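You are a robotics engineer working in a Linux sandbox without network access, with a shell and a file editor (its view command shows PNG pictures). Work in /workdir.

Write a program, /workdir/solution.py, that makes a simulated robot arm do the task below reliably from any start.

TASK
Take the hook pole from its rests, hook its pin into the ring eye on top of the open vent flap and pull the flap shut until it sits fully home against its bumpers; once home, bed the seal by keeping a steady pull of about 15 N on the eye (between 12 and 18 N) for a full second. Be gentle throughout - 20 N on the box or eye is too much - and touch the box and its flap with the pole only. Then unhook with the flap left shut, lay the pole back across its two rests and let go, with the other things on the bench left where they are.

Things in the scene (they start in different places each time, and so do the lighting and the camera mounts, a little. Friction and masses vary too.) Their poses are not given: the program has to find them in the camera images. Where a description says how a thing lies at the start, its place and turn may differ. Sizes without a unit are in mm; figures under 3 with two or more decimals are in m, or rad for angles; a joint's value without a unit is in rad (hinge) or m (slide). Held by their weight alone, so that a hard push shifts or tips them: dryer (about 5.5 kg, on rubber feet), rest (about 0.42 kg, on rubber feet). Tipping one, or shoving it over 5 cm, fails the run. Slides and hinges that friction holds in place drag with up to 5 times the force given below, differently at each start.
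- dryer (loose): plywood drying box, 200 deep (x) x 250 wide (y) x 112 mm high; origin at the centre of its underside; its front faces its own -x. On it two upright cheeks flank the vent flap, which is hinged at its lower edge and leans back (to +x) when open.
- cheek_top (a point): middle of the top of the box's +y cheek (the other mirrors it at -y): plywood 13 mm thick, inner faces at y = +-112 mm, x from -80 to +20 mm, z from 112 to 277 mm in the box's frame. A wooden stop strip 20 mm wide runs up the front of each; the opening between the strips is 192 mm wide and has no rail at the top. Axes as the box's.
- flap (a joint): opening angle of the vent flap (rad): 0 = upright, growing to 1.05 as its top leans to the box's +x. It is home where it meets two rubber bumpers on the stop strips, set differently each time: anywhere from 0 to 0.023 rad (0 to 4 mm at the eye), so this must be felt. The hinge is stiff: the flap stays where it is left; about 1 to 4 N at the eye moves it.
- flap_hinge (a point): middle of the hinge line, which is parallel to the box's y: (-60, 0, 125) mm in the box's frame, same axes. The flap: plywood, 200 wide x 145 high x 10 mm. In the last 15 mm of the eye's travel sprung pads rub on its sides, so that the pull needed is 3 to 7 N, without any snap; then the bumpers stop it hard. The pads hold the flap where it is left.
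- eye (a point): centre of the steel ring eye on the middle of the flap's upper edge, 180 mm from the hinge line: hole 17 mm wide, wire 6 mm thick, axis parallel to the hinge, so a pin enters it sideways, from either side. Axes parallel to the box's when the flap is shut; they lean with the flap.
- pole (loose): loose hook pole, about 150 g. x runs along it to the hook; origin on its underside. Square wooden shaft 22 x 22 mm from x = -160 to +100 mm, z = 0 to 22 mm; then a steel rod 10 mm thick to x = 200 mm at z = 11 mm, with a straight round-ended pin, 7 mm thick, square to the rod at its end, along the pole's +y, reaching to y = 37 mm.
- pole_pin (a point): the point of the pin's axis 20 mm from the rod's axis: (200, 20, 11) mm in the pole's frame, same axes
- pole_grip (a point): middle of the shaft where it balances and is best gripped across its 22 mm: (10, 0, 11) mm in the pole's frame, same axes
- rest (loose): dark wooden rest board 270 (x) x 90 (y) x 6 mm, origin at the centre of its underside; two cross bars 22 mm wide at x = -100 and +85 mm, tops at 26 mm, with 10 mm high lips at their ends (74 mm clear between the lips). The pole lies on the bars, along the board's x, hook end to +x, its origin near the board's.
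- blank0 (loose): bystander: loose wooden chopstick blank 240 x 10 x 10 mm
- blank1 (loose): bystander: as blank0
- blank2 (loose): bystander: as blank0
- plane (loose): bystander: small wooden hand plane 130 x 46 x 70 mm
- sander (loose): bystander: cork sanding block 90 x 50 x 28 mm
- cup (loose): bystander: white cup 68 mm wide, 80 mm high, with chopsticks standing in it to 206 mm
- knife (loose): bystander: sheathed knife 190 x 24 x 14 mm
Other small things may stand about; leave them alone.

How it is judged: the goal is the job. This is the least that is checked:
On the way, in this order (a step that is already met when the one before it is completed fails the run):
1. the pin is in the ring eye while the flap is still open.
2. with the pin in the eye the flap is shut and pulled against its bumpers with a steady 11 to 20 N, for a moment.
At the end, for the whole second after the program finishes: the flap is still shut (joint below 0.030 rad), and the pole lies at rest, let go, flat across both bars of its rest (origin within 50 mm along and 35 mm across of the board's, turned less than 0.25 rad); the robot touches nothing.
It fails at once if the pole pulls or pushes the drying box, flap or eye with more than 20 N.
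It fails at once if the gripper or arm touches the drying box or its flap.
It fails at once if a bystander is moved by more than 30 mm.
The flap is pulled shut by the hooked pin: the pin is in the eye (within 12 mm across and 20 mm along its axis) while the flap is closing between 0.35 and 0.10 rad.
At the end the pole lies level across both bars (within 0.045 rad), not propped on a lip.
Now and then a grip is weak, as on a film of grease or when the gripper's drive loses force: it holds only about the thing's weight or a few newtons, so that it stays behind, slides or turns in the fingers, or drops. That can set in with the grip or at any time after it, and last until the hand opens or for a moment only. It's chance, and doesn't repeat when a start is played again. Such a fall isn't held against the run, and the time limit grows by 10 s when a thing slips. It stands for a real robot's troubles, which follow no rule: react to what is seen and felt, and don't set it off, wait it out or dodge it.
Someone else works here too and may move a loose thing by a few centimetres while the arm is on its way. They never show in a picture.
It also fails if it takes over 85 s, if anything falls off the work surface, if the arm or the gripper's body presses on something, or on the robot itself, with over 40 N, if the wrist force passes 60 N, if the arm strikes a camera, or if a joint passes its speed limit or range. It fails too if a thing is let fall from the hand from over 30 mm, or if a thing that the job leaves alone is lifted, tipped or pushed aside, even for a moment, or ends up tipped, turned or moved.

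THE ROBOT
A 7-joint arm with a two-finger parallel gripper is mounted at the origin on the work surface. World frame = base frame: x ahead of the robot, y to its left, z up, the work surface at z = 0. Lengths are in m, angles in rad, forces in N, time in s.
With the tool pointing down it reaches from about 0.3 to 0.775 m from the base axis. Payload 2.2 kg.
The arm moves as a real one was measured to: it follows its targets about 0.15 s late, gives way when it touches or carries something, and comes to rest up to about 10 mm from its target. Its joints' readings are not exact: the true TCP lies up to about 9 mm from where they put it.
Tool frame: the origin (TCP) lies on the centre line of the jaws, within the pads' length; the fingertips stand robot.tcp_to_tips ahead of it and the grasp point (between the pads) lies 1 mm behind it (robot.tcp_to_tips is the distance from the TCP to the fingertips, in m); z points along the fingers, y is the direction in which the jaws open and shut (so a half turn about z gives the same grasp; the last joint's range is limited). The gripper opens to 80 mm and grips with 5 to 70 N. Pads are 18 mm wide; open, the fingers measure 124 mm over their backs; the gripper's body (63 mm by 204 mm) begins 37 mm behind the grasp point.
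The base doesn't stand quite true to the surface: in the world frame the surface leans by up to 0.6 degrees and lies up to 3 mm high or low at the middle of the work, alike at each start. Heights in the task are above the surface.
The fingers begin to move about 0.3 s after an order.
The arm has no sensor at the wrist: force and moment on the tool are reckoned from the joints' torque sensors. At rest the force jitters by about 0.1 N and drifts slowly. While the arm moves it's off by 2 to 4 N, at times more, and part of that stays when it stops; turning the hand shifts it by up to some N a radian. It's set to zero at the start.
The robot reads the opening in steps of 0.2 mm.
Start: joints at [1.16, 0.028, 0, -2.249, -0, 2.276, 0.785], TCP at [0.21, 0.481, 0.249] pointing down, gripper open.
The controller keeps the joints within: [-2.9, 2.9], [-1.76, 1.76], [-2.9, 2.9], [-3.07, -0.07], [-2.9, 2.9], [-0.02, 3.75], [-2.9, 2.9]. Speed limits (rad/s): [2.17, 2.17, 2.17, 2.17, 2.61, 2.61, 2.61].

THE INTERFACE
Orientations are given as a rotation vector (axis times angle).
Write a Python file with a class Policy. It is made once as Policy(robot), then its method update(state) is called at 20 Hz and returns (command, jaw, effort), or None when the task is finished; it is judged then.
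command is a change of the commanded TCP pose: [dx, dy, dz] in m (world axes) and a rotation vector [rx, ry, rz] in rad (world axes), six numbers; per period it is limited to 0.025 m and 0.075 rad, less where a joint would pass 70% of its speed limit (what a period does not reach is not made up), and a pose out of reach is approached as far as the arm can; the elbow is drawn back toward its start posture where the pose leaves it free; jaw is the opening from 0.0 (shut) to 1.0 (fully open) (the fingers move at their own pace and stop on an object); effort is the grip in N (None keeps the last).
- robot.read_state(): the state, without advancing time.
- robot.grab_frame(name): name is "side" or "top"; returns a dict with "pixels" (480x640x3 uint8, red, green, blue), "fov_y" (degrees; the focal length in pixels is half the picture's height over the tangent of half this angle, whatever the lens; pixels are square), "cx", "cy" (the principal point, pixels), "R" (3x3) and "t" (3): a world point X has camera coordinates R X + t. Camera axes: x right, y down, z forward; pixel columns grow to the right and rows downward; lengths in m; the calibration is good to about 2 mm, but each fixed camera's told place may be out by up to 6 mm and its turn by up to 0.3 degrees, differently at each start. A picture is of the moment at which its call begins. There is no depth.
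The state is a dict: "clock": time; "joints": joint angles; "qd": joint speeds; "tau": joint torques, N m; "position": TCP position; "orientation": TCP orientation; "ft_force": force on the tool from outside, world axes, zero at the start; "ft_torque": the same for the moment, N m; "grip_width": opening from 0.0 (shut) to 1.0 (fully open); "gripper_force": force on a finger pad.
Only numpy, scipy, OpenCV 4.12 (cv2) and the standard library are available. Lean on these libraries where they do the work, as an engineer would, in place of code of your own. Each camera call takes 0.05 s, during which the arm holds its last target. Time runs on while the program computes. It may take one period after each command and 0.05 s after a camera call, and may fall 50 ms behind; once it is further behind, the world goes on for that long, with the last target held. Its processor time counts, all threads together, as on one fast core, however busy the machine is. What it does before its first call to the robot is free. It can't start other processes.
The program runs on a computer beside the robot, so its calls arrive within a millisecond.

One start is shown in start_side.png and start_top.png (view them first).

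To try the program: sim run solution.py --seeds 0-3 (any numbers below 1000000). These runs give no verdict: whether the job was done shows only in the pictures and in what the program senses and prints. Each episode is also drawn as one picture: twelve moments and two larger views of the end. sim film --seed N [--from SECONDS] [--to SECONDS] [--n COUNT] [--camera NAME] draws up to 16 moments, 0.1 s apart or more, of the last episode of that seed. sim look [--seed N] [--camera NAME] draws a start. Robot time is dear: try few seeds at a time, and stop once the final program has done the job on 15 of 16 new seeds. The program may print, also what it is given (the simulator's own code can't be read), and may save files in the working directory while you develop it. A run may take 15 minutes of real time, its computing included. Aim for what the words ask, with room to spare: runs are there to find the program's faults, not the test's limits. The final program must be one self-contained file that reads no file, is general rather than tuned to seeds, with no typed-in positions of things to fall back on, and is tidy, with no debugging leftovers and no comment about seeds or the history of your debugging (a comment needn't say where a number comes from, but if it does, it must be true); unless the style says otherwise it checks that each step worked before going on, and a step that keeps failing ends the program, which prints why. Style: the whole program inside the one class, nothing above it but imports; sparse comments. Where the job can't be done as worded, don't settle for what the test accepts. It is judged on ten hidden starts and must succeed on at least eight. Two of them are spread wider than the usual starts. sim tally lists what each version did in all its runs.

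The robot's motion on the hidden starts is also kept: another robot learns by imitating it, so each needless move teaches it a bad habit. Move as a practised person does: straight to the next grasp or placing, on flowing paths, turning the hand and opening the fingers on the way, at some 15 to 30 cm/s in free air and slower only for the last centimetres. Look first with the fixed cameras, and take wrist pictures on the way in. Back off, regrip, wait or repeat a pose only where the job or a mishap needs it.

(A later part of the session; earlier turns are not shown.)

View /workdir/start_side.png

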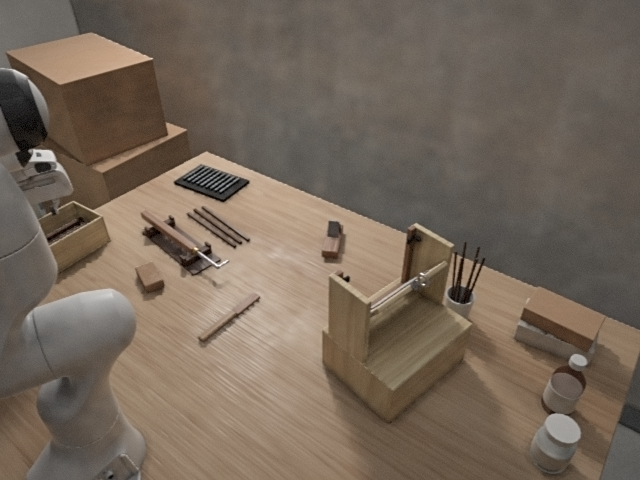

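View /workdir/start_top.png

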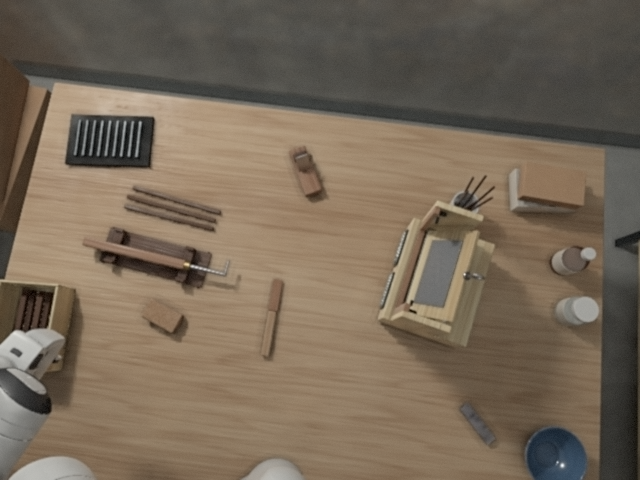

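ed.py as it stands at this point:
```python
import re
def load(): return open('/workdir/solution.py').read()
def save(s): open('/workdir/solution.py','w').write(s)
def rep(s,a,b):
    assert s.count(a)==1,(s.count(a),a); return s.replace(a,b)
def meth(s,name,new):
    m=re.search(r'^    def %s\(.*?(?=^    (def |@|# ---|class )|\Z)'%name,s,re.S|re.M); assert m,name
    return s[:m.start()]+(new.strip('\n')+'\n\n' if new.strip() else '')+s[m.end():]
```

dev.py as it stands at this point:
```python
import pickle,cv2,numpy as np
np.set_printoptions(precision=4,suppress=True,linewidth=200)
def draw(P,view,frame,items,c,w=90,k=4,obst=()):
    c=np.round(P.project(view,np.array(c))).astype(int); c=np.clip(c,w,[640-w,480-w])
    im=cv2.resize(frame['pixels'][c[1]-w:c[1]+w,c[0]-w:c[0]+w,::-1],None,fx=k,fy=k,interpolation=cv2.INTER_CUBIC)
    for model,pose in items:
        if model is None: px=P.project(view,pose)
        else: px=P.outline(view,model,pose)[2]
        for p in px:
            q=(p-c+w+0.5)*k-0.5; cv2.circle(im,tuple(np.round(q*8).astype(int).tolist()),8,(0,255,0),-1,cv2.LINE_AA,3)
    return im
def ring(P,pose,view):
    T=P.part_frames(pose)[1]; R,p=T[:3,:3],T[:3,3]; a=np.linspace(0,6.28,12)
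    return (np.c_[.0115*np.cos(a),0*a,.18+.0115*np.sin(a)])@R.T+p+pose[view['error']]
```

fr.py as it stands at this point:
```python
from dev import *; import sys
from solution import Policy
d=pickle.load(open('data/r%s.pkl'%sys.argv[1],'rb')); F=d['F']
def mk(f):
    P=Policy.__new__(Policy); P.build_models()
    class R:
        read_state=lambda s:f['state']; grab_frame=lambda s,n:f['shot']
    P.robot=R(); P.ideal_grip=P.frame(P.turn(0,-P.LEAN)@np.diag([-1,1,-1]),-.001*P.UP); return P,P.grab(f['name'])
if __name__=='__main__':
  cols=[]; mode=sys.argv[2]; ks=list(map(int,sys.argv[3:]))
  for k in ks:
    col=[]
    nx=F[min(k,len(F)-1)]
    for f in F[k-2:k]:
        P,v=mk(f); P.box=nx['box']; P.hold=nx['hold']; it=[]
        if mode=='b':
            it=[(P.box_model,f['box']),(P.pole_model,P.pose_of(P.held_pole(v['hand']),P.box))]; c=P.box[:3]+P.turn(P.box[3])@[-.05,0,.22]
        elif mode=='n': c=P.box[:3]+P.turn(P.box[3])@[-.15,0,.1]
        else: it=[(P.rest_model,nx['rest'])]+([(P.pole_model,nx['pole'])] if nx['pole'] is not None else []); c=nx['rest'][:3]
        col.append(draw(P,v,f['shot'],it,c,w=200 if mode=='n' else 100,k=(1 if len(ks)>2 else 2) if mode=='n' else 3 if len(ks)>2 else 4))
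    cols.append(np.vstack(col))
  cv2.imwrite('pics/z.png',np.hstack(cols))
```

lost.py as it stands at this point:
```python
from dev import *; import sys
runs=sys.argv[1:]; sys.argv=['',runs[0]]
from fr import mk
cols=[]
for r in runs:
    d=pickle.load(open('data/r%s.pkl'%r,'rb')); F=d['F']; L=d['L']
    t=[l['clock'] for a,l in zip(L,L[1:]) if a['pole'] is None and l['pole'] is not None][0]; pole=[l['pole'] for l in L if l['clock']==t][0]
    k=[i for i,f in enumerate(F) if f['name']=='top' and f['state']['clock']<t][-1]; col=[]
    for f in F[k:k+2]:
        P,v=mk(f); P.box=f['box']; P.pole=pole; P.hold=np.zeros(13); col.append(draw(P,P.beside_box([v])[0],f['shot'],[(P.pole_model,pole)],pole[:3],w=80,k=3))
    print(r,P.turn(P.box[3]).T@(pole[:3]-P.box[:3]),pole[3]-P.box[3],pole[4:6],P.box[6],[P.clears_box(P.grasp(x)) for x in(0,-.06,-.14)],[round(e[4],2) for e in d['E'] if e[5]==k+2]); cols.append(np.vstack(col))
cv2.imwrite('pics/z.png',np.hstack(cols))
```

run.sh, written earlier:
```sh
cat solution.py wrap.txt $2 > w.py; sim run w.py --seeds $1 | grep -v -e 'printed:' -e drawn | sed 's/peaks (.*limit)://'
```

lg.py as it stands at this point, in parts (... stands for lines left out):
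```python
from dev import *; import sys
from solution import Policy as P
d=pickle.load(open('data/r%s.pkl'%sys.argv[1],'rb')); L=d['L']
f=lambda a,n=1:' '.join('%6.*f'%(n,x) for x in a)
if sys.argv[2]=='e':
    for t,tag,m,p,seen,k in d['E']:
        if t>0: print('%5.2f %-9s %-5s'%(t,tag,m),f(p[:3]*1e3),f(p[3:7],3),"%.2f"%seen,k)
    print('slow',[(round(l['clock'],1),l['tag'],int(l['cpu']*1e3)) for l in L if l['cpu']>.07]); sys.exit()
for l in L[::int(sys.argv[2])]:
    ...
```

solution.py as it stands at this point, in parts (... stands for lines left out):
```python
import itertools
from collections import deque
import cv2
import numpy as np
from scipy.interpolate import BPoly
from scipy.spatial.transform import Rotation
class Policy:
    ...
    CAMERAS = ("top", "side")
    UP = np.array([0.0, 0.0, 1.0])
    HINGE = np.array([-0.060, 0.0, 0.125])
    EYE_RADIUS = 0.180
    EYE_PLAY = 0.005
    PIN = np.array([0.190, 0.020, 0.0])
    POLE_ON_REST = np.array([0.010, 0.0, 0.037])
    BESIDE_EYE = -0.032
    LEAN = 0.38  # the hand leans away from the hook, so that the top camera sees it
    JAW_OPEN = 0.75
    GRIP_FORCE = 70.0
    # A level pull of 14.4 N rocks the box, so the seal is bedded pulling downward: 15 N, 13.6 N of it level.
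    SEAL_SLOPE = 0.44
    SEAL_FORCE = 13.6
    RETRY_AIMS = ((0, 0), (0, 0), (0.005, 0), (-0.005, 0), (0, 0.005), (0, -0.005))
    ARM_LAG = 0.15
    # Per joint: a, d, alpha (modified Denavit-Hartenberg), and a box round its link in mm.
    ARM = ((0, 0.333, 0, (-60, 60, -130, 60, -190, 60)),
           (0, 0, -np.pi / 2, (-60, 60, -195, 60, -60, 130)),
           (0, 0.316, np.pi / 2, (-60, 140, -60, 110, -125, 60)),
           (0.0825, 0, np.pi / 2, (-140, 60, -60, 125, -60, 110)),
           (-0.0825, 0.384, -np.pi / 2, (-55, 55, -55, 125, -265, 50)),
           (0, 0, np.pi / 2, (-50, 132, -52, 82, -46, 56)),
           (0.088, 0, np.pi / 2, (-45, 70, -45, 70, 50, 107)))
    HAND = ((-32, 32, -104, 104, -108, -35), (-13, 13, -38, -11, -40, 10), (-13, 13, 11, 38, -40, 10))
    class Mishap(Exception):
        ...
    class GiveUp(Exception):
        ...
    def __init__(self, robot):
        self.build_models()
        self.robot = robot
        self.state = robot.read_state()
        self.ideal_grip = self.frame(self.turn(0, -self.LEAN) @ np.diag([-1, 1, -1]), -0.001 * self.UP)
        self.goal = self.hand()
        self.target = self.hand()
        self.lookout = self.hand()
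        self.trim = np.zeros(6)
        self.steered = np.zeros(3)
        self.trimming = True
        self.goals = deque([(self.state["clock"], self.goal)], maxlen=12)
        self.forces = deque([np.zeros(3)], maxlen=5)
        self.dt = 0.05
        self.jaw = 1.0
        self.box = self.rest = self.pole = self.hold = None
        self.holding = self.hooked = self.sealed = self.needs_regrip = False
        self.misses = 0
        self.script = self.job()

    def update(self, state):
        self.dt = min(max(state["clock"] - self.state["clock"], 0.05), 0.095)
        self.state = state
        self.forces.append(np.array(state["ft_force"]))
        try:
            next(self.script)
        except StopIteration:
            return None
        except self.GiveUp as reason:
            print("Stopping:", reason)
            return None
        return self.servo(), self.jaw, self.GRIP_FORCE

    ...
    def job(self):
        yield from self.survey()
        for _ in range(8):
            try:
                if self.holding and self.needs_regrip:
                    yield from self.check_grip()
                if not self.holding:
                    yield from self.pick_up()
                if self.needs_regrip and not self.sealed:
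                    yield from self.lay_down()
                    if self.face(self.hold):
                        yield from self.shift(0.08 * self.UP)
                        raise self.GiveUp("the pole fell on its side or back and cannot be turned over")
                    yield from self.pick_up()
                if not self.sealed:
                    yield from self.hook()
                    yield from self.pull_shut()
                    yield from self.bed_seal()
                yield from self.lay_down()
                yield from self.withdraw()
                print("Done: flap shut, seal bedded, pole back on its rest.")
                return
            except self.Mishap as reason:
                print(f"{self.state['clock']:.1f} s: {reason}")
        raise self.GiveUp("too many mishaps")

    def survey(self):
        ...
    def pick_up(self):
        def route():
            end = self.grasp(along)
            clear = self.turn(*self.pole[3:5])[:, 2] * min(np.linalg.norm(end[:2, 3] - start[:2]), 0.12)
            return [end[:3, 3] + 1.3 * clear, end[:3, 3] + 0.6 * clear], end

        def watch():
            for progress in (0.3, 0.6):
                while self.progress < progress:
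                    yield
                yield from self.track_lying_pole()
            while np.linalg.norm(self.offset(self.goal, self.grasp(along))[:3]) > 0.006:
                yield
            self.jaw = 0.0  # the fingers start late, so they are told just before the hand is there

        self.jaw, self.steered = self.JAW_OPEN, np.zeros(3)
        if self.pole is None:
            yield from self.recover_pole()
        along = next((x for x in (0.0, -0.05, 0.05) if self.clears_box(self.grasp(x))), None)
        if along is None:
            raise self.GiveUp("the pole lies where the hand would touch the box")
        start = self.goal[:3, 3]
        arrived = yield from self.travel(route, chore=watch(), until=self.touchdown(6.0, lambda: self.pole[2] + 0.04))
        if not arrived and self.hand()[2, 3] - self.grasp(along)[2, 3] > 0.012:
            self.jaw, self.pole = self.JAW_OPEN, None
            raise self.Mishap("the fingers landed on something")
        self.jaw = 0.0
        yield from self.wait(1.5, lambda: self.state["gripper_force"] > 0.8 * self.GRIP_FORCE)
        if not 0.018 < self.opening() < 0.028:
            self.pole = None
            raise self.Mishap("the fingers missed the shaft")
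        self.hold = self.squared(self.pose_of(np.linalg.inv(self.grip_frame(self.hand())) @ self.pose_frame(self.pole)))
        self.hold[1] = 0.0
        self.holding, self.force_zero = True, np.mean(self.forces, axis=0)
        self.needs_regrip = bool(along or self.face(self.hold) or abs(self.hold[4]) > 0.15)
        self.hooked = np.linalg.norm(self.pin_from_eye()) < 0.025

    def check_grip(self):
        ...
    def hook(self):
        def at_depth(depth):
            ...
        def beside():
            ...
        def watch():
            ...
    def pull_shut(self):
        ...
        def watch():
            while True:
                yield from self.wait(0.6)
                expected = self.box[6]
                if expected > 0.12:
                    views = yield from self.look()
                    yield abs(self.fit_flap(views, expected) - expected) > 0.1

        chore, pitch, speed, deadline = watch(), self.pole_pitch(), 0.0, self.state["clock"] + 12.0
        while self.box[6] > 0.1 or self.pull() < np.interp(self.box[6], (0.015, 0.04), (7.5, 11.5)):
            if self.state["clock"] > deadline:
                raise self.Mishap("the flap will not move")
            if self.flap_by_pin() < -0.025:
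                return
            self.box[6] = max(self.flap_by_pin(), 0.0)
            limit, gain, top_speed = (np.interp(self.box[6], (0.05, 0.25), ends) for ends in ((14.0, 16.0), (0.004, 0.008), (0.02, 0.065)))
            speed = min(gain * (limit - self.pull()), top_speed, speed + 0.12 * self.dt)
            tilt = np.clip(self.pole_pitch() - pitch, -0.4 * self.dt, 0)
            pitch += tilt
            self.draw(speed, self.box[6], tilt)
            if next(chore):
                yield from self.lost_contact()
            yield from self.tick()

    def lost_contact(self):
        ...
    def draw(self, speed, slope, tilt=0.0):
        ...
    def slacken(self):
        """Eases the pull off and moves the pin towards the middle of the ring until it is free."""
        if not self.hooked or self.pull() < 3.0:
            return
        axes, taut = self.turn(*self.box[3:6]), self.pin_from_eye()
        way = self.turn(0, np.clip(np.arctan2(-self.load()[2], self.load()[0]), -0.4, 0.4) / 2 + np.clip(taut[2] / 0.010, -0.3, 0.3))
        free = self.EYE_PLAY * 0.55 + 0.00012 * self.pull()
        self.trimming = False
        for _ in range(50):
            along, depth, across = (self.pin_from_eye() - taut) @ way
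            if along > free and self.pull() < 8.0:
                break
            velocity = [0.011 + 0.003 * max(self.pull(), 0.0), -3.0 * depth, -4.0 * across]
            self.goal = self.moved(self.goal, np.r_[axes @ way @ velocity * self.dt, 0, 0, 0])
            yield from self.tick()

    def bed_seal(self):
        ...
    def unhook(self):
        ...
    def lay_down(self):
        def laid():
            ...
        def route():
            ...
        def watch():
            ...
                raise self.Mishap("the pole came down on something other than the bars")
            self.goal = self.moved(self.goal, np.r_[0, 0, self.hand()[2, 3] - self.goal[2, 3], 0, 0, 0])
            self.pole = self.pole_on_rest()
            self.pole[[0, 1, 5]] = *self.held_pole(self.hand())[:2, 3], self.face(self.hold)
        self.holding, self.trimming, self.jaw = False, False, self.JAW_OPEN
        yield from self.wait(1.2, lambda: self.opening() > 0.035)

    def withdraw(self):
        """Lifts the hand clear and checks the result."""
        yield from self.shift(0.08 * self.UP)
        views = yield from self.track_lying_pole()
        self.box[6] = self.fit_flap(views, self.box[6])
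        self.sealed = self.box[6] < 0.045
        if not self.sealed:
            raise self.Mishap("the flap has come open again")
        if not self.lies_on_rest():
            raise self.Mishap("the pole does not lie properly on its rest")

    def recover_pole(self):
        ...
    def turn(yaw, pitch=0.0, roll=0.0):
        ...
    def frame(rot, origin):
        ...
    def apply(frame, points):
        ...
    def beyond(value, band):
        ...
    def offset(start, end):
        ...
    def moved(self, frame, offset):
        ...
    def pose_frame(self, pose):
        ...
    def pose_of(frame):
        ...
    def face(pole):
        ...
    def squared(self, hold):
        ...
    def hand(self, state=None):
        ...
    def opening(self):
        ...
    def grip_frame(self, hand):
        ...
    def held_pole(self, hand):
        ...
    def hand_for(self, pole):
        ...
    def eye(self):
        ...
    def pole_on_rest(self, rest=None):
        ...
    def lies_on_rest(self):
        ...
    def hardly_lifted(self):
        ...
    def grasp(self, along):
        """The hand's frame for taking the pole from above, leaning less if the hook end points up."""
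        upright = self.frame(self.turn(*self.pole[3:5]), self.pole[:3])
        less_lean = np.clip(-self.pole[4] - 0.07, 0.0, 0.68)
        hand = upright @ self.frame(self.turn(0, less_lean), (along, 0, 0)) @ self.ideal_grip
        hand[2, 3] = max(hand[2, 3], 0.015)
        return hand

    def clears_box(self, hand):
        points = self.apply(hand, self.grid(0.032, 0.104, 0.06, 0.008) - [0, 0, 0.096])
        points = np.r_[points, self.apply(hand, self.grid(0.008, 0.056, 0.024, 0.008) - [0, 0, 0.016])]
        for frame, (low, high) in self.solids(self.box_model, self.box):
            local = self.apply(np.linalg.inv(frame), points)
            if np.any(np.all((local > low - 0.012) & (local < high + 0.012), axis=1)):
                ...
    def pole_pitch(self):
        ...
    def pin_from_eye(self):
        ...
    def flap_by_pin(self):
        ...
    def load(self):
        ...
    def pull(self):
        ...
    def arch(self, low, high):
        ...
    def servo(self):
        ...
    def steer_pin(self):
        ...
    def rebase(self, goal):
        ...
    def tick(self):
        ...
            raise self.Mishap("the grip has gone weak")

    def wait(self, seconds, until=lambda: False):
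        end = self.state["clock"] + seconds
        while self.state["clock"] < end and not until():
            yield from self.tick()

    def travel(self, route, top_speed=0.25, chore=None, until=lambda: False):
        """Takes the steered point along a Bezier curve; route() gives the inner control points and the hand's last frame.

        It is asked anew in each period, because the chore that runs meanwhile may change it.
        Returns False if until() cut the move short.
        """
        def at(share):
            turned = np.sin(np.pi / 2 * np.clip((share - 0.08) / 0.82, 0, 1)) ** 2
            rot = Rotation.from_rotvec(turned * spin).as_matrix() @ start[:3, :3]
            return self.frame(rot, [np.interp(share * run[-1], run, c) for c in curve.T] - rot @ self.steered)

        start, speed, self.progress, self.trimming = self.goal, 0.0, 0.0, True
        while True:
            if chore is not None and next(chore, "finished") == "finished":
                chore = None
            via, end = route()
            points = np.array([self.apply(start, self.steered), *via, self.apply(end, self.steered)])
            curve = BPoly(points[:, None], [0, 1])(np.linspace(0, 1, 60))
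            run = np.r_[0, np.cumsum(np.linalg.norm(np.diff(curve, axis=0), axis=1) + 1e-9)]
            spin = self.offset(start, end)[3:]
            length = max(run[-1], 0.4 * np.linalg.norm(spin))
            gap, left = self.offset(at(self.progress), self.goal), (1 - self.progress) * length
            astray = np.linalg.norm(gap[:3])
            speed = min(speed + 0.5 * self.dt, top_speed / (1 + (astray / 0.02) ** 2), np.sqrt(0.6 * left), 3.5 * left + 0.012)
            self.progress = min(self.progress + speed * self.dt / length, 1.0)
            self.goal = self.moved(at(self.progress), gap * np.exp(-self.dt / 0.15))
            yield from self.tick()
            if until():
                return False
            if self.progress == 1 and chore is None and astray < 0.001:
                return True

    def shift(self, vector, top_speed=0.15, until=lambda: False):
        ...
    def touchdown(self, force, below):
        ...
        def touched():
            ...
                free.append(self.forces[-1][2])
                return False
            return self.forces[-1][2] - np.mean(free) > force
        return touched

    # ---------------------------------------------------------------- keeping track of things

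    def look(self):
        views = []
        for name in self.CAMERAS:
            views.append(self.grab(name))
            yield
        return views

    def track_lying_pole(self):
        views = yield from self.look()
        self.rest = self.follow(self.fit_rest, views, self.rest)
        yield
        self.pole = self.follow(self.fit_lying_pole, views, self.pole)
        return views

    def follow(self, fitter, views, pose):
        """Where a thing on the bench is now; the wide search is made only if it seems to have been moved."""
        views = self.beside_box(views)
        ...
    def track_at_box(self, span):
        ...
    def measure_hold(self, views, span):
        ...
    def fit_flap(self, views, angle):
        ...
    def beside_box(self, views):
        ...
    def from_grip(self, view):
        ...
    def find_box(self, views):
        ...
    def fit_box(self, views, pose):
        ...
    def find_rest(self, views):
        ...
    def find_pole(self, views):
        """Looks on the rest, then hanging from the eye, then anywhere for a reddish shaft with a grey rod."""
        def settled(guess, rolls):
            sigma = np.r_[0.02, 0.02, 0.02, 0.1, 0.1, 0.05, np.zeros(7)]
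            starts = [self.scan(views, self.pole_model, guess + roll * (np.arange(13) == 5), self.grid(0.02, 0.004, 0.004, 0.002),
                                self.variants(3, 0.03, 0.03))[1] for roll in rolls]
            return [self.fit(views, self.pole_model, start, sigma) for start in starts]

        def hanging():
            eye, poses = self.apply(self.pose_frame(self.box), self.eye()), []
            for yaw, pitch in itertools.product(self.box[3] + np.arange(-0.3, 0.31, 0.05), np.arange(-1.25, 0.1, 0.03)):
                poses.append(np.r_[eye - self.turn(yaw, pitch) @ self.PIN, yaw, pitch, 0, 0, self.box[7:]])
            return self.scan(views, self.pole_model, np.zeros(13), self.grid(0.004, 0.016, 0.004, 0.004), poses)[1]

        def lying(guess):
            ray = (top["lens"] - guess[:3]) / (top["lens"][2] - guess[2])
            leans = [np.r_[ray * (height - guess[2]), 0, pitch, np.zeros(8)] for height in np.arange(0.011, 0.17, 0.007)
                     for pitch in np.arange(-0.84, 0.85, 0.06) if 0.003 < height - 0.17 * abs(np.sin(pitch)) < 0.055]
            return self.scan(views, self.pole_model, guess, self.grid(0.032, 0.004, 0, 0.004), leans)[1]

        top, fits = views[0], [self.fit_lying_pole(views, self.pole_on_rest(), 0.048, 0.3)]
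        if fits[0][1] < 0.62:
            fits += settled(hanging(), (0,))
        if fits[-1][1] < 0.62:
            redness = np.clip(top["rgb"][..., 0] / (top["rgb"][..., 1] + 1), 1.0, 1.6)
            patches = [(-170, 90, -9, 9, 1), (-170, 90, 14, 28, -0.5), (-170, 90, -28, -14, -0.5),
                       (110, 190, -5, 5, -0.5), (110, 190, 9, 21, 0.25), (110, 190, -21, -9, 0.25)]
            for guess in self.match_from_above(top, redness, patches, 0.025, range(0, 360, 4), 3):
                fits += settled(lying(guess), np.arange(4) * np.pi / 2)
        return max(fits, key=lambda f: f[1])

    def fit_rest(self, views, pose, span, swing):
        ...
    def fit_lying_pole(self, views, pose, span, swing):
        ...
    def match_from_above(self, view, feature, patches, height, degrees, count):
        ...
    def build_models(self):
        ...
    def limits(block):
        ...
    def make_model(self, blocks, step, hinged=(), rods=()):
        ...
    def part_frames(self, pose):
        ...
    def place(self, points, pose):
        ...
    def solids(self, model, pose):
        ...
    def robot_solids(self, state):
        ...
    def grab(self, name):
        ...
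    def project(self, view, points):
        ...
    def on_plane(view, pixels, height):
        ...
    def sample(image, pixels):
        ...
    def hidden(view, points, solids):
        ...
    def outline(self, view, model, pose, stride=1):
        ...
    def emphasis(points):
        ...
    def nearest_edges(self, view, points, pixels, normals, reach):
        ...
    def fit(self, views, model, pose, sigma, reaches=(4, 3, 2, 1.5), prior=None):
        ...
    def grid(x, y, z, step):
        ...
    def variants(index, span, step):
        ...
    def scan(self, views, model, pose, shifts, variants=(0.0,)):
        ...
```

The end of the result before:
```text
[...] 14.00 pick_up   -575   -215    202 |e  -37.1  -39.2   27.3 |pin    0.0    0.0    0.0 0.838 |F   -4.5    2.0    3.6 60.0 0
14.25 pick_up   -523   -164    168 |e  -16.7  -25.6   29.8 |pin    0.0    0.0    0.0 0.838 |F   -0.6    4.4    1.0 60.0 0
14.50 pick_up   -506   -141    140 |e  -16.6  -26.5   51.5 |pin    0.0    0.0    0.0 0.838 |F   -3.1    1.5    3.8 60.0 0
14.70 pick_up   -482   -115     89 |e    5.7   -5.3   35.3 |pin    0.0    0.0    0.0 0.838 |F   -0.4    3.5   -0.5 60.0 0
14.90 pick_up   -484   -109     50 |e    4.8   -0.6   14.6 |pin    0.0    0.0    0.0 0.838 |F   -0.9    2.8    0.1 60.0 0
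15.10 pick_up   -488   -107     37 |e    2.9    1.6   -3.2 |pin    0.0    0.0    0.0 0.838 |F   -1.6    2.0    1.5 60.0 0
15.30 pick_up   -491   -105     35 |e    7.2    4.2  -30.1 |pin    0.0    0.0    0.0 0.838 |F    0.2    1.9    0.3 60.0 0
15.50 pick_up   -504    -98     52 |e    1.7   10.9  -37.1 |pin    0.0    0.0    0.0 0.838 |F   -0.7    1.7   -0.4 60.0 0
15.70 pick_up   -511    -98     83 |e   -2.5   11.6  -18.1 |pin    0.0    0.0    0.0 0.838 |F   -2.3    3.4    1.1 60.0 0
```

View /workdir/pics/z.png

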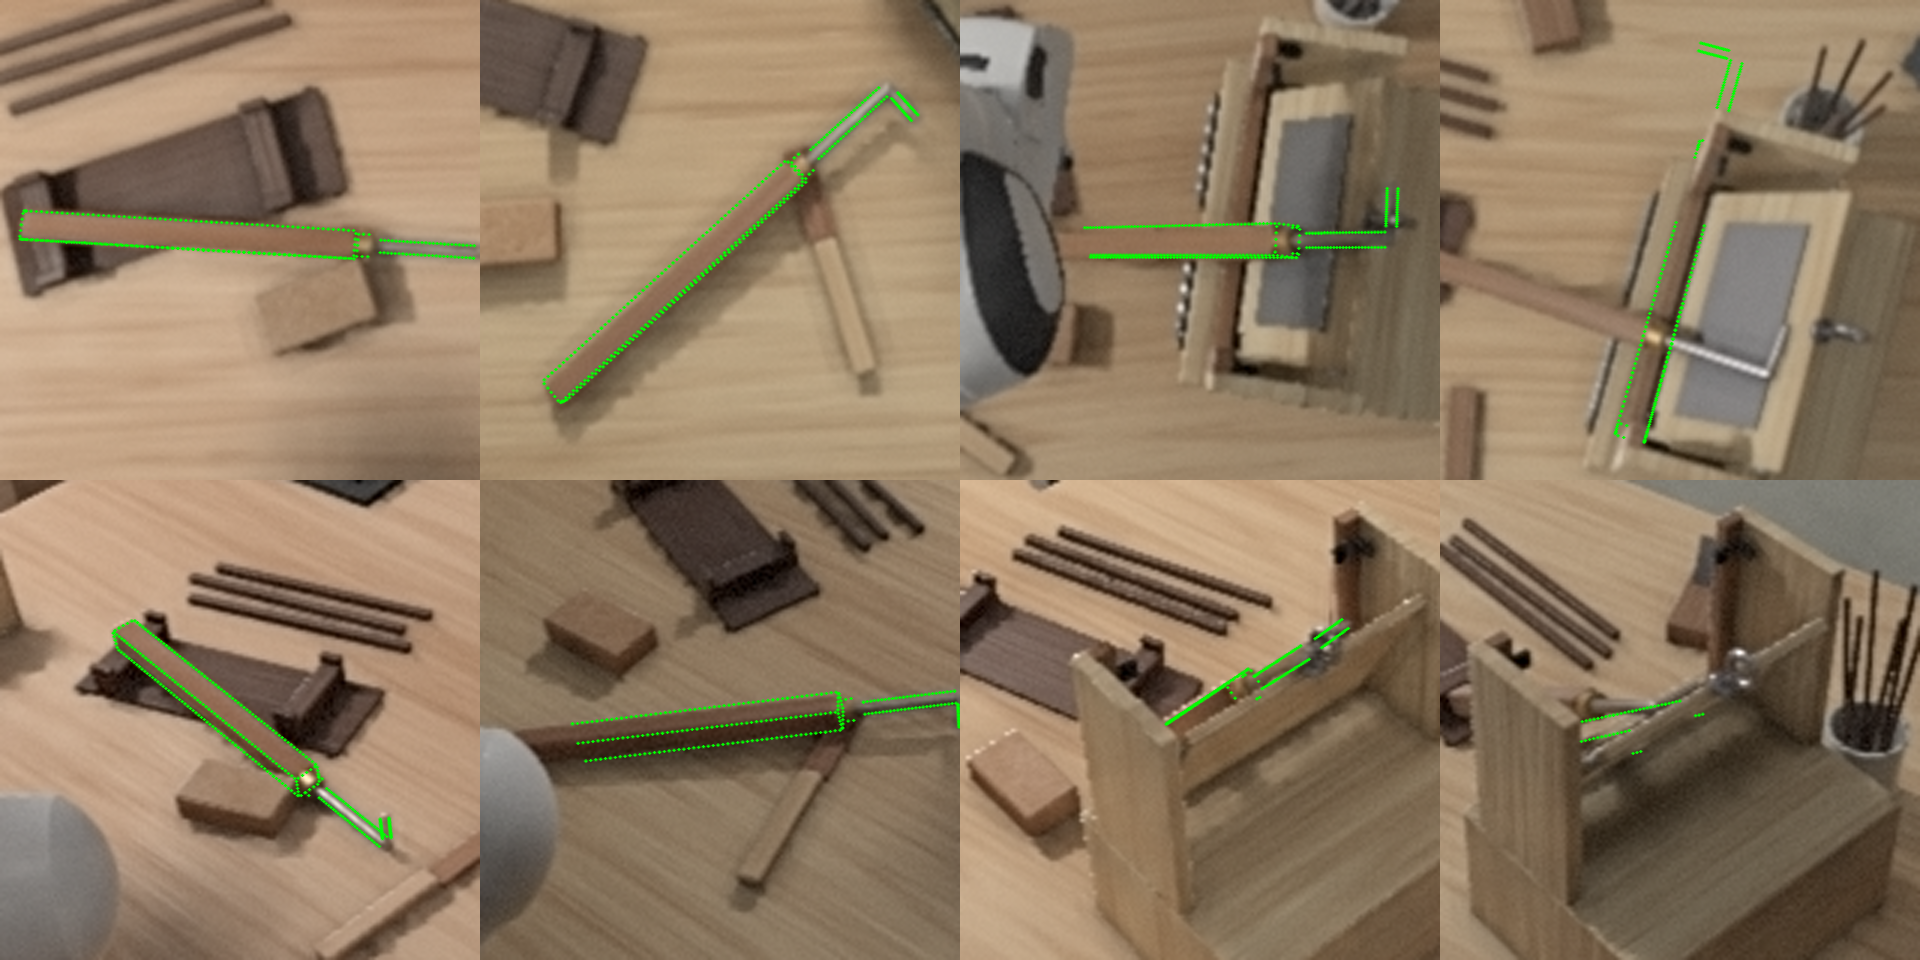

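```bash
cd /workdir; python3 lg.py 53733 1 | awk '$1>14.4 && $1<15.15' | cut -c1-125; python3 - <<'E'
import pickle,numpy as np
L=pickle.load(open('/workdir/data/r33315.pkl','rb'))['L']
t=np.array([l['clock'] for l in L]);p=np.array([l['position'] for l in L])
v=np.linalg.norm(np.diff(p,axis=0),axis=1)/np.diff(t)
print(' '.join(('%d'%(x*100))+('*' if d>.07 else '') for x,d in zip(v,np.diff(t))))
E
```

```text
14.45 pick_up   -512   -148    148 |e  -20.9  -30.3   49.3 |pin    0.0    0.0    0.0 0.838 |F   -3.1    0.9    3.2 60.0 0
14.50 pick_up   -506   -141    140 |e  -16.6  -26.5   51.5 |pin    0.0    0.0    0.0 0.838 |F   -3.1    1.5    3.8 60.0 0
14.55 pick_up   -498   -133    129 |e   -9.8  -20.6   50.1 |pin    0.0    0.0    0.0 0.838 |F   -1.0    1.8    1.9 60.0 0
14.60 pick_up   -490   -125    116 |e   -3.0  -14.3   46.2 |pin    0.0    0.0    0.0 0.838 |F   -0.1    3.4    0.8 60.0 0
14.65 pick_up   -485   -119    102 |e    2.5   -9.1   41.1 |pin    0.0    0.0    0.0 0.838 |F   -0.1    3.9   -0.5 60.0 0
14.70 pick_up   -482   -115     89 |e    5.7   -5.3   35.3 |pin    0.0    0.0    0.0 0.838 |F   -0.4    3.5   -0.5 60.0 0
14.75 pick_up   -481   -112     77 |e    6.8   -3.1   29.3 |pin    0.0    0.0    0.0 0.838 |F   -0.3    3.1   -0.5 60.0 0
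14.80 pick_up   -482   -111     67 |e    6.4   -2.1   23.7 |pin    0.0    0.0    0.0 0.838 |F   -1.1    2.8   -0.1 60.0 0
14.85 pick_up   -483   -110     58 |e    5.5   -1.3   18.7 |pin    0.0    0.0    0.0 0.838 |F   -1.2    2.5   -0.1 60.0 0
14.90 pick_up   -484   -109     50 |e    4.8   -0.6   14.6 |pin    0.0    0.0    0.0 0.838 |F   -0.9    2.8    0.1 60.0 0
14.95 pick_up   -485   -109     44 |e    4.2    0.1   11.3 |pin    0.0    0.0    0.0 0.838 |F   -1.4    2.5   -0.0 60.0 0
15.00 pick_up   -486   -108     41 |e    3.5    0.8    6.4 |pin    0.0    0.0    0.0 0.838 |F   -1.8   -3.2   11.8 60.0 5
15.05 pick_up   -487   -108     39 |e    2.7    1.3    2.4 |pin    0.0    0.0    0.0 0.838 |F   -1.9    1.8    2.4 60.0 0
15.10 pick_up   -488   -107     37 |e    2.9    1.6   -3.2 |pin    0.0    0.0    0.0 0.838 |F   -1.6    2.0    1.5 60.0 0
0* 0 0 3 8 12 15 18 19 21 23 24 25 25 25 24* 16* 10 15 27 35 36 33 29 25 22* 16* 12 16 26 32 33 31 28 25 23 20 18 16 13 11 8 6 5 4 3 2 2 2 2 1 1 1 0 0 0 0 0 0 0 0 0 0 1 3 5 8 11 16 20 24 27 29 29 29 28 26* 19* 13 15 23 31 35 36 34 31 28 24* 17* 12 15 27 36 39 36 31 26 21 18 16 14 14 12 11 9 7 6 5 3 2 1 1 0* 0* 0 0 0 0 0 0 0 0 1 1 0 1 2 3 3 4 4 4 4 5 5 5 4 4 4 3 3 2 2 1 1 1 1 2 2 2* 1* 0 1 3 6 8 9 9 8 7 8 8 8* 5* 3 4 7 10 10 8 6 6 6 7 8 8* 6* 4 3 6 10 11 9 8 7 7 7 7 7 7 7 6 5 4 3 2 2 2 3 3 3 1 2 1* 0* 0 0 0 0 0 0 0 1 1 1 1 1 0 0 0 0 0 0 0 0 0 0 0 0 0 0 0 0 0 0 1 1 0 1 1 1 0 0 0 0 0 0 0 0 0 0 0 0 0 0 0 0 0 0 0 0 0 0 0 0 0 0 0 0 0 0 0 0 0 0 0 0 0 0 0 0 0 0 0 0 0 0 0 0 0 0 0 0 0 0 0 0 0 0 0 0 0 0 0 0 0 0 0 0 0 0 0 0 0 0 0 0 1 1 1 1 1 1 1 1 1 0 0 1 3 4 5 5 6 6 6 6 6 5 5 4 3 3 2 1 1 3 5 9 12 16 19 21 23 24* 17* 13 19 29 33 34 31* 20* 11 11 17 20 21 19 15 11 6 3 2 2 1 1 1 2 2 3 3 3 3 2 1 1 0 0 0 0 0 0 0 0 0 0 0 1 2 4 6 9 12 15 17 18 18 16 14 11 8 5 4 3 2 2 2 2* 2* 1
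```

```bash
cd /workdir; python3 - <<'E'
from ed import *
s=load()
s=rep(s,"""        self.dt = min(max(state["clock"] - self.state["clock"], 0.05), 0.095)
        self.state = state
""","""        self.state, self.dt = state, self.PERIOD
""")
s=rep(s,"self.dt = 0.05\n","self.dt = self.PERIOD\n")
s=rep(s,"    ARM_LAG = 0.15\n","    PERIOD = 0.05\n    ARM_LAG = 0.15\n")
s=meth(s,'look','''
    def look(self):
        """Takes both pictures. Each holds the arm for a period, made up by longer steps just before and after."""
        views = []
        self.dt += self.PERIOD / 2
        yield
        for name, share in zip(self.CAMERAS, (1.0, 0.5)):
            views.append(self.grab(name))
            self.dt += share * self.PERIOD
            yield
        return views
''')
s=rep(s,"top_speed=0.25","top_speed=0.24")
s=rep(s,"""            if next(chore):
                yield from self.lost_contact()
            yield from self.tick()
""","""            yield from self.tick()
""")
s=rep(s,"""            if self.flap_by_pin() < -0.025:
                return
""","""            if next(chore):
                yield from self.lost_contact()
            if self.flap_by_pin() < -0.025:
                return
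""")
s=rep(s,"for progress in (0.3, 0.6):","for progress in (0.25, 0.58):")
s=rep(s,"""                    if self.face(self.hold):
                        yield from self.shift(0.08 * self.UP)
                        raise self.GiveUp("the pole fell on its side or back and cannot be turned over")
                    yield from self.pick_up()
""","""                    yield from self.turn_over()
                    yield from self.pick_up()
""")
s=rep(s,"""                yield from self.lay_down()
                yield from self.withdraw()
""","""                yield from self.lay_down()
                yield from self.turn_over()
                yield from self.withdraw()
""")
s=rep(s,"    def withdraw(self):",'''    def turn_over(self):
        """Rights a pole that fell on its side or back, rolling it on its rest by the round rod a quarter turn at a time."""
        def on_rod(roll, lift):
            return self.pose_frame(self.pole * (np.arange(13) < 4)) @ self.frame(self.turn(0, 0, roll), (0.135, 0, lift)) @ self.ideal_grip

        self.steered = np.zeros(3)
        for _ in range(4):
            if not self.face(self.pole):
                return
            roll = 0.48 if self.face(self.pole) > 4 else -0.48
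            grip = on_rod(-roll, -0.001)
            if not (self.clears_box(grip) and self.clears_box(on_rod(roll, 0.0))):
                break
            via = [self.goal[:3, 3] - 0.12 * self.goal[:3, 2], grip[:3, 3] - 0.12 * grip[:3, 2], grip[:3, 3] - 0.05 * grip[:3, 2]]
            self.jaw = 0.5
            yield from self.travel(lambda: (via, grip), until=self.touchdown(6.0, lambda: grip[2, 3] + 0.03))
            yield from self.close_fingers()
            yield from self.travel(lambda: ([], on_rod(roll, 0.006)))
            self.jaw = 0.5
            yield from self.wait(0.7)
            yield from self.shift(-0.07 * self.goal[:3, 2])
            views = self.beside_box((yield from self.look()))
            starts = [np.r_[self.pole[:5], face, self.pole[6:]] for face in np.arange(4) * np.pi / 2]
            self.pole = max((self.fit_lying_pole(views, start, 0.028, 0.15) for start in starts), key=lambda f: f[1])[0]
        if self.face(self.pole):
            raise self.GiveUp("the pole lies on its side or back and cannot be turned over")

    def withdraw(self):''')
s=rep(s,"""        self.jaw = 0.0
        yield from self.wait(1.5, lambda: self.state["gripper_force"] > 0.8 * self.GRIP_FORCE)
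""","""        yield from self.close_fingers()
""")
s=rep(s,"    def travel(",'''    def close_fingers(self):
        self.jaw = 0.0
        yield from self.wait(1.3, lambda: self.state["gripper_force"] > 0.8 * self.GRIP_FORCE)

    def travel(''')
s=rep(s,"for x in (0.0, -0.05, 0.05) if self.clears_box","for x in self.grip_places if self.clears_box")
s=rep(s,"        self.misses = 0\n","        self.misses = 0\n        self.grip_places = deque([0.0, -0.06, -0.145, 0.04])\n")
s=rep(s,"""            self.jaw, self.pole = self.JAW_OPEN, None
""","""            self.jaw, self.pole = self.JAW_OPEN, None
            self.grip_places.rotate(-1)
""")
s=rep(s,"for x in self.grip_places if","for x in ([0.0] if self.lies_on_rest() else self.grip_places) if")
s=meth(s,'clears_box','''
    def inside_box(self, points, margin):
        for frame, (low, high) in self.solids(self.box_model, self.box):
            local = self.apply(np.linalg.inv(frame), points)
            if np.any(np.all((local > low - margin) & (local < high + margin), axis=1)):
                return True
        return False

    def clears_box(self, hand):
        body, fingers = self.grid(0.032, 0.104, 0.06, 0.008) - 0.096 * self.UP, self.grid(0.008, 0.056, 0.024, 0.008) - 0.016 * self.UP
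        return not self.inside_box(self.apply(hand, np.r_[body, fingers]), 0.018)
''')
s=rep(s,"""            for guess in self.match_from_above(top, redness, patches, 0.025, range(0, 360, 4), 3):
                fits += settled(lying(guess), np.arange(4) * np.pi / 2)
""","""            for guess in self.match_from_above(top, redness, patches, 0.025, range(0, 360, 4), 6):
                if max(seen for _, seen in fits) < 0.62:
                    fits += settled(lying(guess), np.arange(4) * np.pi / 2)
""")
s=rep(s,"""            return [self.fit(views, self.pole_model, start, sigma) for start in starts]
""","""            found = [self.fit(views, self.pole_model, start, sigma) for start in starts]
            return [f for f in found if not self.inside_box(self.place(self.pole_model["points"], f[0])[0], -0.005)]
""")
s=rep(s,"        if fits[-1][1] < 0.62:","        if max(seen for _, seen in fits) < 0.62:")
save(s)
E
cat > t10.py <<'E'
from dev import *; import sys,time
sys.argv=['','4910']
from fr import mk
for r in '53733 28913 8602 54464'.split():
    d=pickle.load(open('data/r%s.pkl'%r,'rb')); F=d['F']; L=d['L']
    t=[l['clock'] for a,l in zip(L,L[1:]) if a['pole'] is None and l['pole'] is not None][0]; t0=[l['clock'] for l in L if l['pole'] is None][0]
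    for k in [i for i,f in enumerate(F) if f['name']=='top' and t0<f['state']['clock']<t]:
        (P,v),(_,w)=mk(F[k]),mk(F[k+1]); P.box=L[-1]['box']; P.rest=F[k]['rest']; c=time.process_time()
        P.pole,seen=P.find_pole(P.beside_box([v,w])); print(r,k,P.pole[:6],round(seen,2),round(time.process_time()-c,1),[P.clears_box(P.grasp(x)) for x in(0,-.06,-.145)])
E
export OMP_NUM_THREADS=1 OPENBLAS_NUM_THREADS=1; python3 t10.py; bash run.sh 0-3 inj1.txt
```

```text
53733 8 [ 0.4106  0.3524  0.0379  4.8058 -0.0003  0.    ] 0.25 2.1 [True, True, True]
53733 10 [0.4158 0.2681 0.0229 4.6331 0.0947 1.592 ] 0.73 1.5 [True, True, True]
28913 10 [ 0.4818  0.3033  0.037   4.3661 -0.0006  0.    ] 0.41 2.0 [True, True, True]
28913 12 [ 0.366   0.1401  0.0134  5.4092 -0.048   3.1678] 0.58 2.2 [True, True, True]
8602 18 [ 0.4214 -0.063   0.1394  4.5319 -0.8924  0.0272] 0.63 0.6 [False, False, True]
54464 12 [ 0.5454  0.1255  0.0362  4.3941 -0.0005  0.    ] 0.41 2.2 [True, True, True]
54464 14 [0.546  0.1099 0.0348 4.4407 0.0003 0.    ] 0.44 2.4 [True, True, True]
seed 0: ran (11.97 s, 2.98 s of it while the program computed)
   {'wrist_N': 28.83, 'joint_speed': 0.32}
    5.1 s: the grip has gone weak
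    taut [-390.7   19.4    5.3] -> [-390.7   19.4    5.3]
    5.6 s: the pole has slipped out of the hand
    Stopping: the arm has run into something
    log 53733
seed 1: ran (35.47 s, 4.37 s of it while the program computed)
   {'wrist_N': 30.08, 'joint_speed': 0.68}
    6.8 s: the pole has slipped out of the hand
    Stopping: the arm has run into something
    log 28913
seed 2: ran (52.37 s, 5.57 s of it while the program computed)
   {'wrist_N': 14.39, 'joint_speed': 0.58}
    10.5 s: the grip has gone weak
    taut [-8.6  1.8  2.6] -> [-8.6  1.8  2.6]
    taut [-5.4 -1.   0.5] -> [-5.4 -1.   0.5]
    11.2 s: the pole has slipped out of the hand
    taut [-6.  -1.3 -0.9] -> [-6.  -1.3 -0.9]
    after [-0.8  2.6  3. ]
    insert F 1.7; pull peak 9.7; th 0.55 yaw -0.25
    taut [-8.2  0.1  0.9] -> [-4.  -0.9  1.3]
    seal [13.4  0.6  5.5] |14.5| wrist 14.0 pin [-5.7 -1.3 -1.4] flap 0.012
    after [-0.5  0.6  0.8]
    Done: flap shut, seal bedded, pole back on its rest.
    log 8602
seed 3: ran (20.44 s, 5.39 s of it while the program computed)
   {'wrist_N': 3.11, 'joint_speed': 0.3}
    9.3 s: the pole has slipped out of the hand
    Stopping: cannot find the pole
    log 54464
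4 run
```

```bash
cd /workdir; python3 lost.py 53733 28913 | sed 's/np.float64//g'; python3 lg.py 53733 2 | tail -8; python3 lg.py 28913 4 | tail -75 | cut -c1-60,95-130;  python3 lg.py 28913 e | tail -8; sim film --seed 1 --from 22 --to 35 --n 12
```

View /workdir/pics/z.png

```text
53733 [-0.4411 -0.1198  0.0118] 0.6169446629549649 [-0.0055  3.1434] 0.8387130764453149 [True, True, True] [(0.79), (0.65), (0.25), (0.33), (0.4), (0.4), (0.41), (0.41), (0.38), (0.36), (0.34), (0.38), (0.52), (0.55), (0.6), (0.57), (0.23), (0.29), (0.29), (0.31), (0.34), (0.37), (0.35), (0.34), (0.26), (0.31), (0.25), (0.31)]
28913 [-0.3301 -0.1234  0.0236] 0.08795819154433637 [-0.07    4.7545] 0.6860931667328409 [True, True, True] [(0.67), (0.7), (0.29), (0.31), (0.4), (0.39), (0.37), (0.43), (0.56), (0.59), (0.57), (0.62)]
 9.88 pick_up   -453   -100    206 |e   -2.0    1.4   46.6 |pin    0.0    0.0    0.0 0.839 |F   -0.0    0.0    1.4 60.0 0
 9.97 pick_up   -450   -105    184 |e   -1.7    1.2   48.5 |pin    0.0    0.0    0.0 0.839 |F    1.0   -0.6    2.1 60.0 0
10.07 pick_up   -447   -111    161 |e   -2.1    2.9   66.6 |pin    0.0    0.0    0.0 0.839 |F   -0.6   -0.8    0.8 60.0 0
10.28 pick_up   -441   -121    114 |e    1.6   -4.2   45.1 |pin    0.0    0.0    0.0 0.839 |F    2.1   -0.6    0.1 60.0 0
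10.38 pick_up   -440   -125     93 |e    1.5   -7.0   41.1 |pin    0.0    0.0    0.0 0.839 |F    0.6   -1.6    1.0 60.0 0
10.47 pick_up   -438   -128     73 |e    2.9   -8.9   33.6 |pin    0.0    0.0    0.0 0.839 |F   -0.3   -0.9    0.1 60.0 0
10.57 pick_up   -435   -130     55 |e    5.7  -10.6   24.0 |pin    0.0    0.0    0.0 0.839 |F    1.2   -2.0    0.1 60.0 0
10.68           -434   -129     43 |e    6.7  -10.1   15.6 |pin    0.0    0.0    0.0 0.839 |F    7.3   -9.1   29.9 60.2 16
19.00 lay_dow   -329   -122     21 |e    2.4    1.1   -8.5 |   0.2    0.1    0.4 21.4 70
19.20 lay_dow   -330   -122     22 |e    7.0    1.2  -35.0 |   0.6   -0.6   -2.4 21.4 70
19.40 lay_dow   -337   -114     37 |e   10.2    4.9  -63.7 |   1.5    0.8   -4.9 21.4 70
19.60 lay_dow   -348    -99     83 |e   12.6    3.6  -64.8 |   0.0    0.4   -3.0 21.4 70
19.80 lay_dow   -358    -86    139 |e   17.4   -9.6  -54.4 |   1.2    0.4   -2.9 21.4 70
20.05 lay_dow   -378    -60    203 |e   20.9  -43.4  -53.0 |   0.6   -0.4   -2.3 21.4 70
20.30 lay_dow   -394    -24    255 |e   22.9  -58.5  -32.1 |   1.7   -1.7   -4.6 21.4 70
20.50 lay_dow   -414     27    294 |e   20.9  -65.8   12.4 |   2.4   -0.9   -0.4 21.4 70
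20.70 lay_dow   -433     82    287 |e    3.6  -50.4   43.8 |   1.9   -0.7    1.2 21.4 70
21.00 lay_dow   -431    139    209 |e   -4.0  -23.5   35.4 |   3.3    0.7   -3.6 21.4 70
21.20 lay_dow   -424    154    167 |e   -3.2  -15.4   38.5 |   4.2    0.3   -3.2 21.4 70
21.40 lay_dow   -419    159    121 |e   -1.7   -9.2   30.9 |   3.4   -1.3   -2.4 21.4 70
21.60 lay_dow   -417    159     83 |e    0.0   -8.8   16.8 |   4.0   -1.0   -2.7 21.4 70
21.80 lay_dow   -418    159     60 |e   -0.7   -8.4    5.6 |   3.3   -0.9   -2.8 21.4 70
22.00 lay_dow   -418    161     51 |e   -0.9   -6.8    1.7 |   3.2   -1.9   -2.8 21.4 70
22.20 lay_dow   -418    162     47 |e   -1.4   -5.0    1.3 |   3.4   -1.9   -2.6 21.4 70
22.40 lay_dow   -419    164     44 |e   -2.0   -3.3    3.2 |   3.2   -1.8   -2.0 21.4 70
22.60 lay_dow   -419    166     40 |e   -2.1   -1.5   -1.2 |   2.9   -2.7    1.4 21.4 70
22.80 lay_dow   -419    167     41 |e   -2.2   -0.2   -0.4 |   2.9   -2.2   -0.0 21.4 70
23.00 turn_ov   -419    167     41 |e   -1.6   -0.9   -2.2 |   2.8   -1.6   -0.2 36.9 0
23.20 turn_ov   -419    168     41 |e    1.5   -4.6  -17.8 |   2.8   -1.4   -0.7 56.6 0
23.40 turn_ov   -421    179     52 |e   -4.6    3.0  -44.1 |   3.5   -1.8   -2.2 53.8 0
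23.60 turn_ov   -418    185     87 |e  -33.1   31.7  -31.0 |   1.2   -0.3   -1.4 40.5 0
23.80 turn_ov   -381    166    117 |e  -26.5   45.9   13.6 |   3.7   -0.2    0.4 40.0 0
24.00 turn_ov   -342    126     99 |e   -0.1   34.8   23.1 |   5.2   -0.7   -2.4 40.0 0
24.20 turn_ov   -335     94     71 |e    5.7   19.5   16.4 |   4.9   -0.8   -3.2 40.0 0
24.40 turn_ov   -340     75     51 |e    1.6    8.4    7.9 |   3.7   -0.7   -4.3 40.0 0
24.60 turn_ov   -342     68     42 |e   -0.1    4.7    3.2 |   4.4   -0.3   -3.7 40.0 0
24.80 turn_ov   -342     66     39 |e   -0.1    4.2    1.8 |   3.9    0.8    1.7 40.0 3
25.00 turn_ov   -342     66     39 |e   -0.0    4.1    1.6 |   3.9    1.5    3.5 40.0 3
25.20 turn_ov   -342     66     37 |e    0.8    3.9    0.4 |   4.9    1.7   -0.2 33.8 1
25.40 turn_ov   -342     59     32 |e    0.2   -3.4   -5.3 |   4.2   -0.5   -3.6 14.6 0
25.60 turn_ov   -343     59     32 |e   -1.0   -3.2   -5.2 |   4.2   -0.1   -3.5 0.6 0
25.80 turn_ov   -343     60     34 |e   -0.7   -2.0   -3.1 |   4.4    0.0   -4.6 0.5 0
26.00 turn_ov   -343     61     35 |e   -0.2   -1.2   -1.6 |   4.5   -0.0   -4.7 0.5 0
26.20 turn_ov   -343     62     36 |e   -0.1   -0.5   -0.8 |   4.3   -0.3   -5.0 0.5 0
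26.40 turn_ov   -342     62     37 |e   -0.2   -0.0   -1.0 |   4.6   -0.2   -5.1 0.5 0
26.60 turn_ov   -342     63     37 |e   -0.1    0.3   -1.2 |   4.6   -0.4   -5.3 0.5 0
26.80 turn_ov   -342     67     38 |e   -0.2    4.3   -1.4 |   5.5   -0.8   -4.2 0.5 0
27.00 turn_ov   -344     69     36 |e   -1.7    6.9   -4.3 |   4.8   -0.8   -4.4 0.5 0
27.20 turn_ov   -345     67     37 |e   -2.8    4.5   -4.5 |   4.3   -0.9   -3.0 0.5 0
27.40 turn_ov   -343     61     40 |e   -1.1   -1.6   -1.8 |   1.8   -1.3   -2.1 0.5 0
27.60 turn_ov   -342     55     43 |e   -0.1   -7.0    0.0 |   1.5   -3.2   -0.8 0.5 0
27.80 turn_ov   -344     55     50 |e   -2.6   -8.0    6.6 |   0.8   -4.3    1.5 0.5 0
28.00 turn_ov   -342     57     53 |e   -0.4   -5.8    9.3 |   0.5   -3.1    0.1 0.5 0
28.20 turn_ov   -340     59     50 |e    1.4   -3.9    6.4 |   1.1   -3.2    0.3 0.5 0
28.40 turn_ov   -339     62     47 |e    2.8   -0.7    3.0 |   2.3   -3.1    0.2 0.5 0
28.60 turn_ov   -340     64     44 |e    1.5    1.6   -0.2 |   2.5   -3.4    0.2 0.5 0
28.80 turn_ov   -341     65     42 |e    0.4    2.2   -1.7 |   2.3   -3.3   -0.4 2.6 0
29.00 turn_ov   -342     65     42 |e   -0.1    2.2   -2.5 |   1.9   -2.6   -0.7 20.9 0
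29.20 turn_ov   -342     65     41 |e    1.9    2.0   -5.8 |   1.7   -2.2   -0.7 38.6 0
29.40 turn_ov   -343     66     42 |e   13.5    2.3  -23.9 |   2.4   -3.2   -1.7 40.0 0
29.60 turn_ov   -354     71     55 |e   16.4    7.1  -31.4 |   2.2   -2.9   -1.4 40.0 0
29.80 turn_ov   -371     76     82 |e    6.1   11.6  -14.3 |   1.1   -3.5   -0.6 40.0 0
30.00 turn_ov   -378     72     94 |e    2.4    8.0   -7.0 |   1.2   -3.2   -0.8 40.0 0
30.20 turn_ov   -380     69     97 |e    1.4    4.8   -4.4 |   1.2   -3.6   -0.1 40.0 0
30.57 turn_ov   -382     65    102 |e    1.7    0.1   -2.8 |   0.7   -2.5   -0.0 40.0 0
30.77 turn_ov   -384     64    105 |e    7.1   -1.2  -12.1 |   0.6   -2.5   -0.5 40.0 0
30.97 turn_ov   -392     65    116 |e   10.2   -5.1  -20.5 |   1.8   -2.9   -0.4 40.0 0
31.17 turn_ov   -404     69    139 |e   -2.0  -17.9  -10.6 |   0.8   -4.2   -0.1 40.0 0
31.37 turn_ov   -404     81    160 |e  -15.0  -18.4   26.4 |   1.1   -3.0    1.3 40.0 0
31.57 turn_ov   -383     88    151 |e   -4.3  -13.7   39.1 |   3.0   -3.2    1.1 40.0 0
31.77 turn_ov   -372     90    119 |e    1.5   -6.7   30.9 |   4.0   -1.7   -2.1 40.0 0
31.97 turn_ov   -369     88     90 |e    3.7    0.2   23.3 |   3.9   -0.6   -2.1 40.0 0
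32.17 turn_ov   -369     82     66 |e    4.8    3.1   14.8 |   5.8   -0.7   -0.9 40.0 1
32.37 turn_ov   -373     76     51 |e    2.0    2.4    8.1 |   4.7   -1.5   -3.5 40.0 0
32.57 turn_ov   -374     76     49 |e    1.6    3.3    8.6 |   6.6   -0.4    4.2 40.0 0
32.77 turn_ov   -374     76     49 |e    1.5    3.3    8.5 |   7.1    0.0    7.3 40.0 0
32.97 turn_ov   -375     76     49 |e    1.3    3.2    8.4 |   8.0    1.2   10.4 29.3 0
33.17 turn_ov   -375     76     49 |e    1.2    3.2    8.3 |   8.6    2.2   13.6 9.8 42
33.37 turn_ov   -374     76     47 |e    1.4    3.6    6.4 |  10.2    4.1   15.1 8.7 69
33.57 turn_ov   -374     76     47 |e    1.5    3.7    5.8 |  10.4    3.6   19.6 8.7 69
33.77 turn_ov   -374     76     47 |e    1.6    3.9    4.9 |  10.4    2.5   25.0 8.7 69
33.97 turn_ov   -374     76     44 |e    1.4    3.7    1.4 |  12.2    2.7   23.7 8.7 70
34.17           -379     74     38 |e   -3.6    2.5   -4.7 |  11.2    2.9   27.3 8.7 70
21.05 lay_down  pole    -7.0   -3.2   -2.1 -0.000  0.027  4.712  0.000 0.61 22
21.10 lay_down  pole    -7.1   -3.3   -2.0  0.000  0.027  4.712  0.000 0.61 22
21.15 lay_down  pole    -7.3   -3.3   -1.7  0.000  0.030  4.712  0.000 0.61 22
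30.40 turn_over pole   528.0  354.7   37.4  4.333  0.000  0.000  0.000 0.57 24
30.40 turn_over pole   520.4  346.1   37.3  4.298  0.000  1.571  0.000 0.56 24
30.40 turn_over pole   525.4  348.5   37.5  4.333 -0.000  3.142  0.000 0.56 24
30.40 turn_over pole   529.4  358.6   38.1  4.303 -0.001  4.712  0.000 0.57 24
slow [(0.0, 'pick_up', 742), (8.0, 'pick_up', 2126), (14.1, 'pick_up', 1452), (30.4, 'turn_over', 114)]
picture: /workdir/pics/part_1_1.png
```

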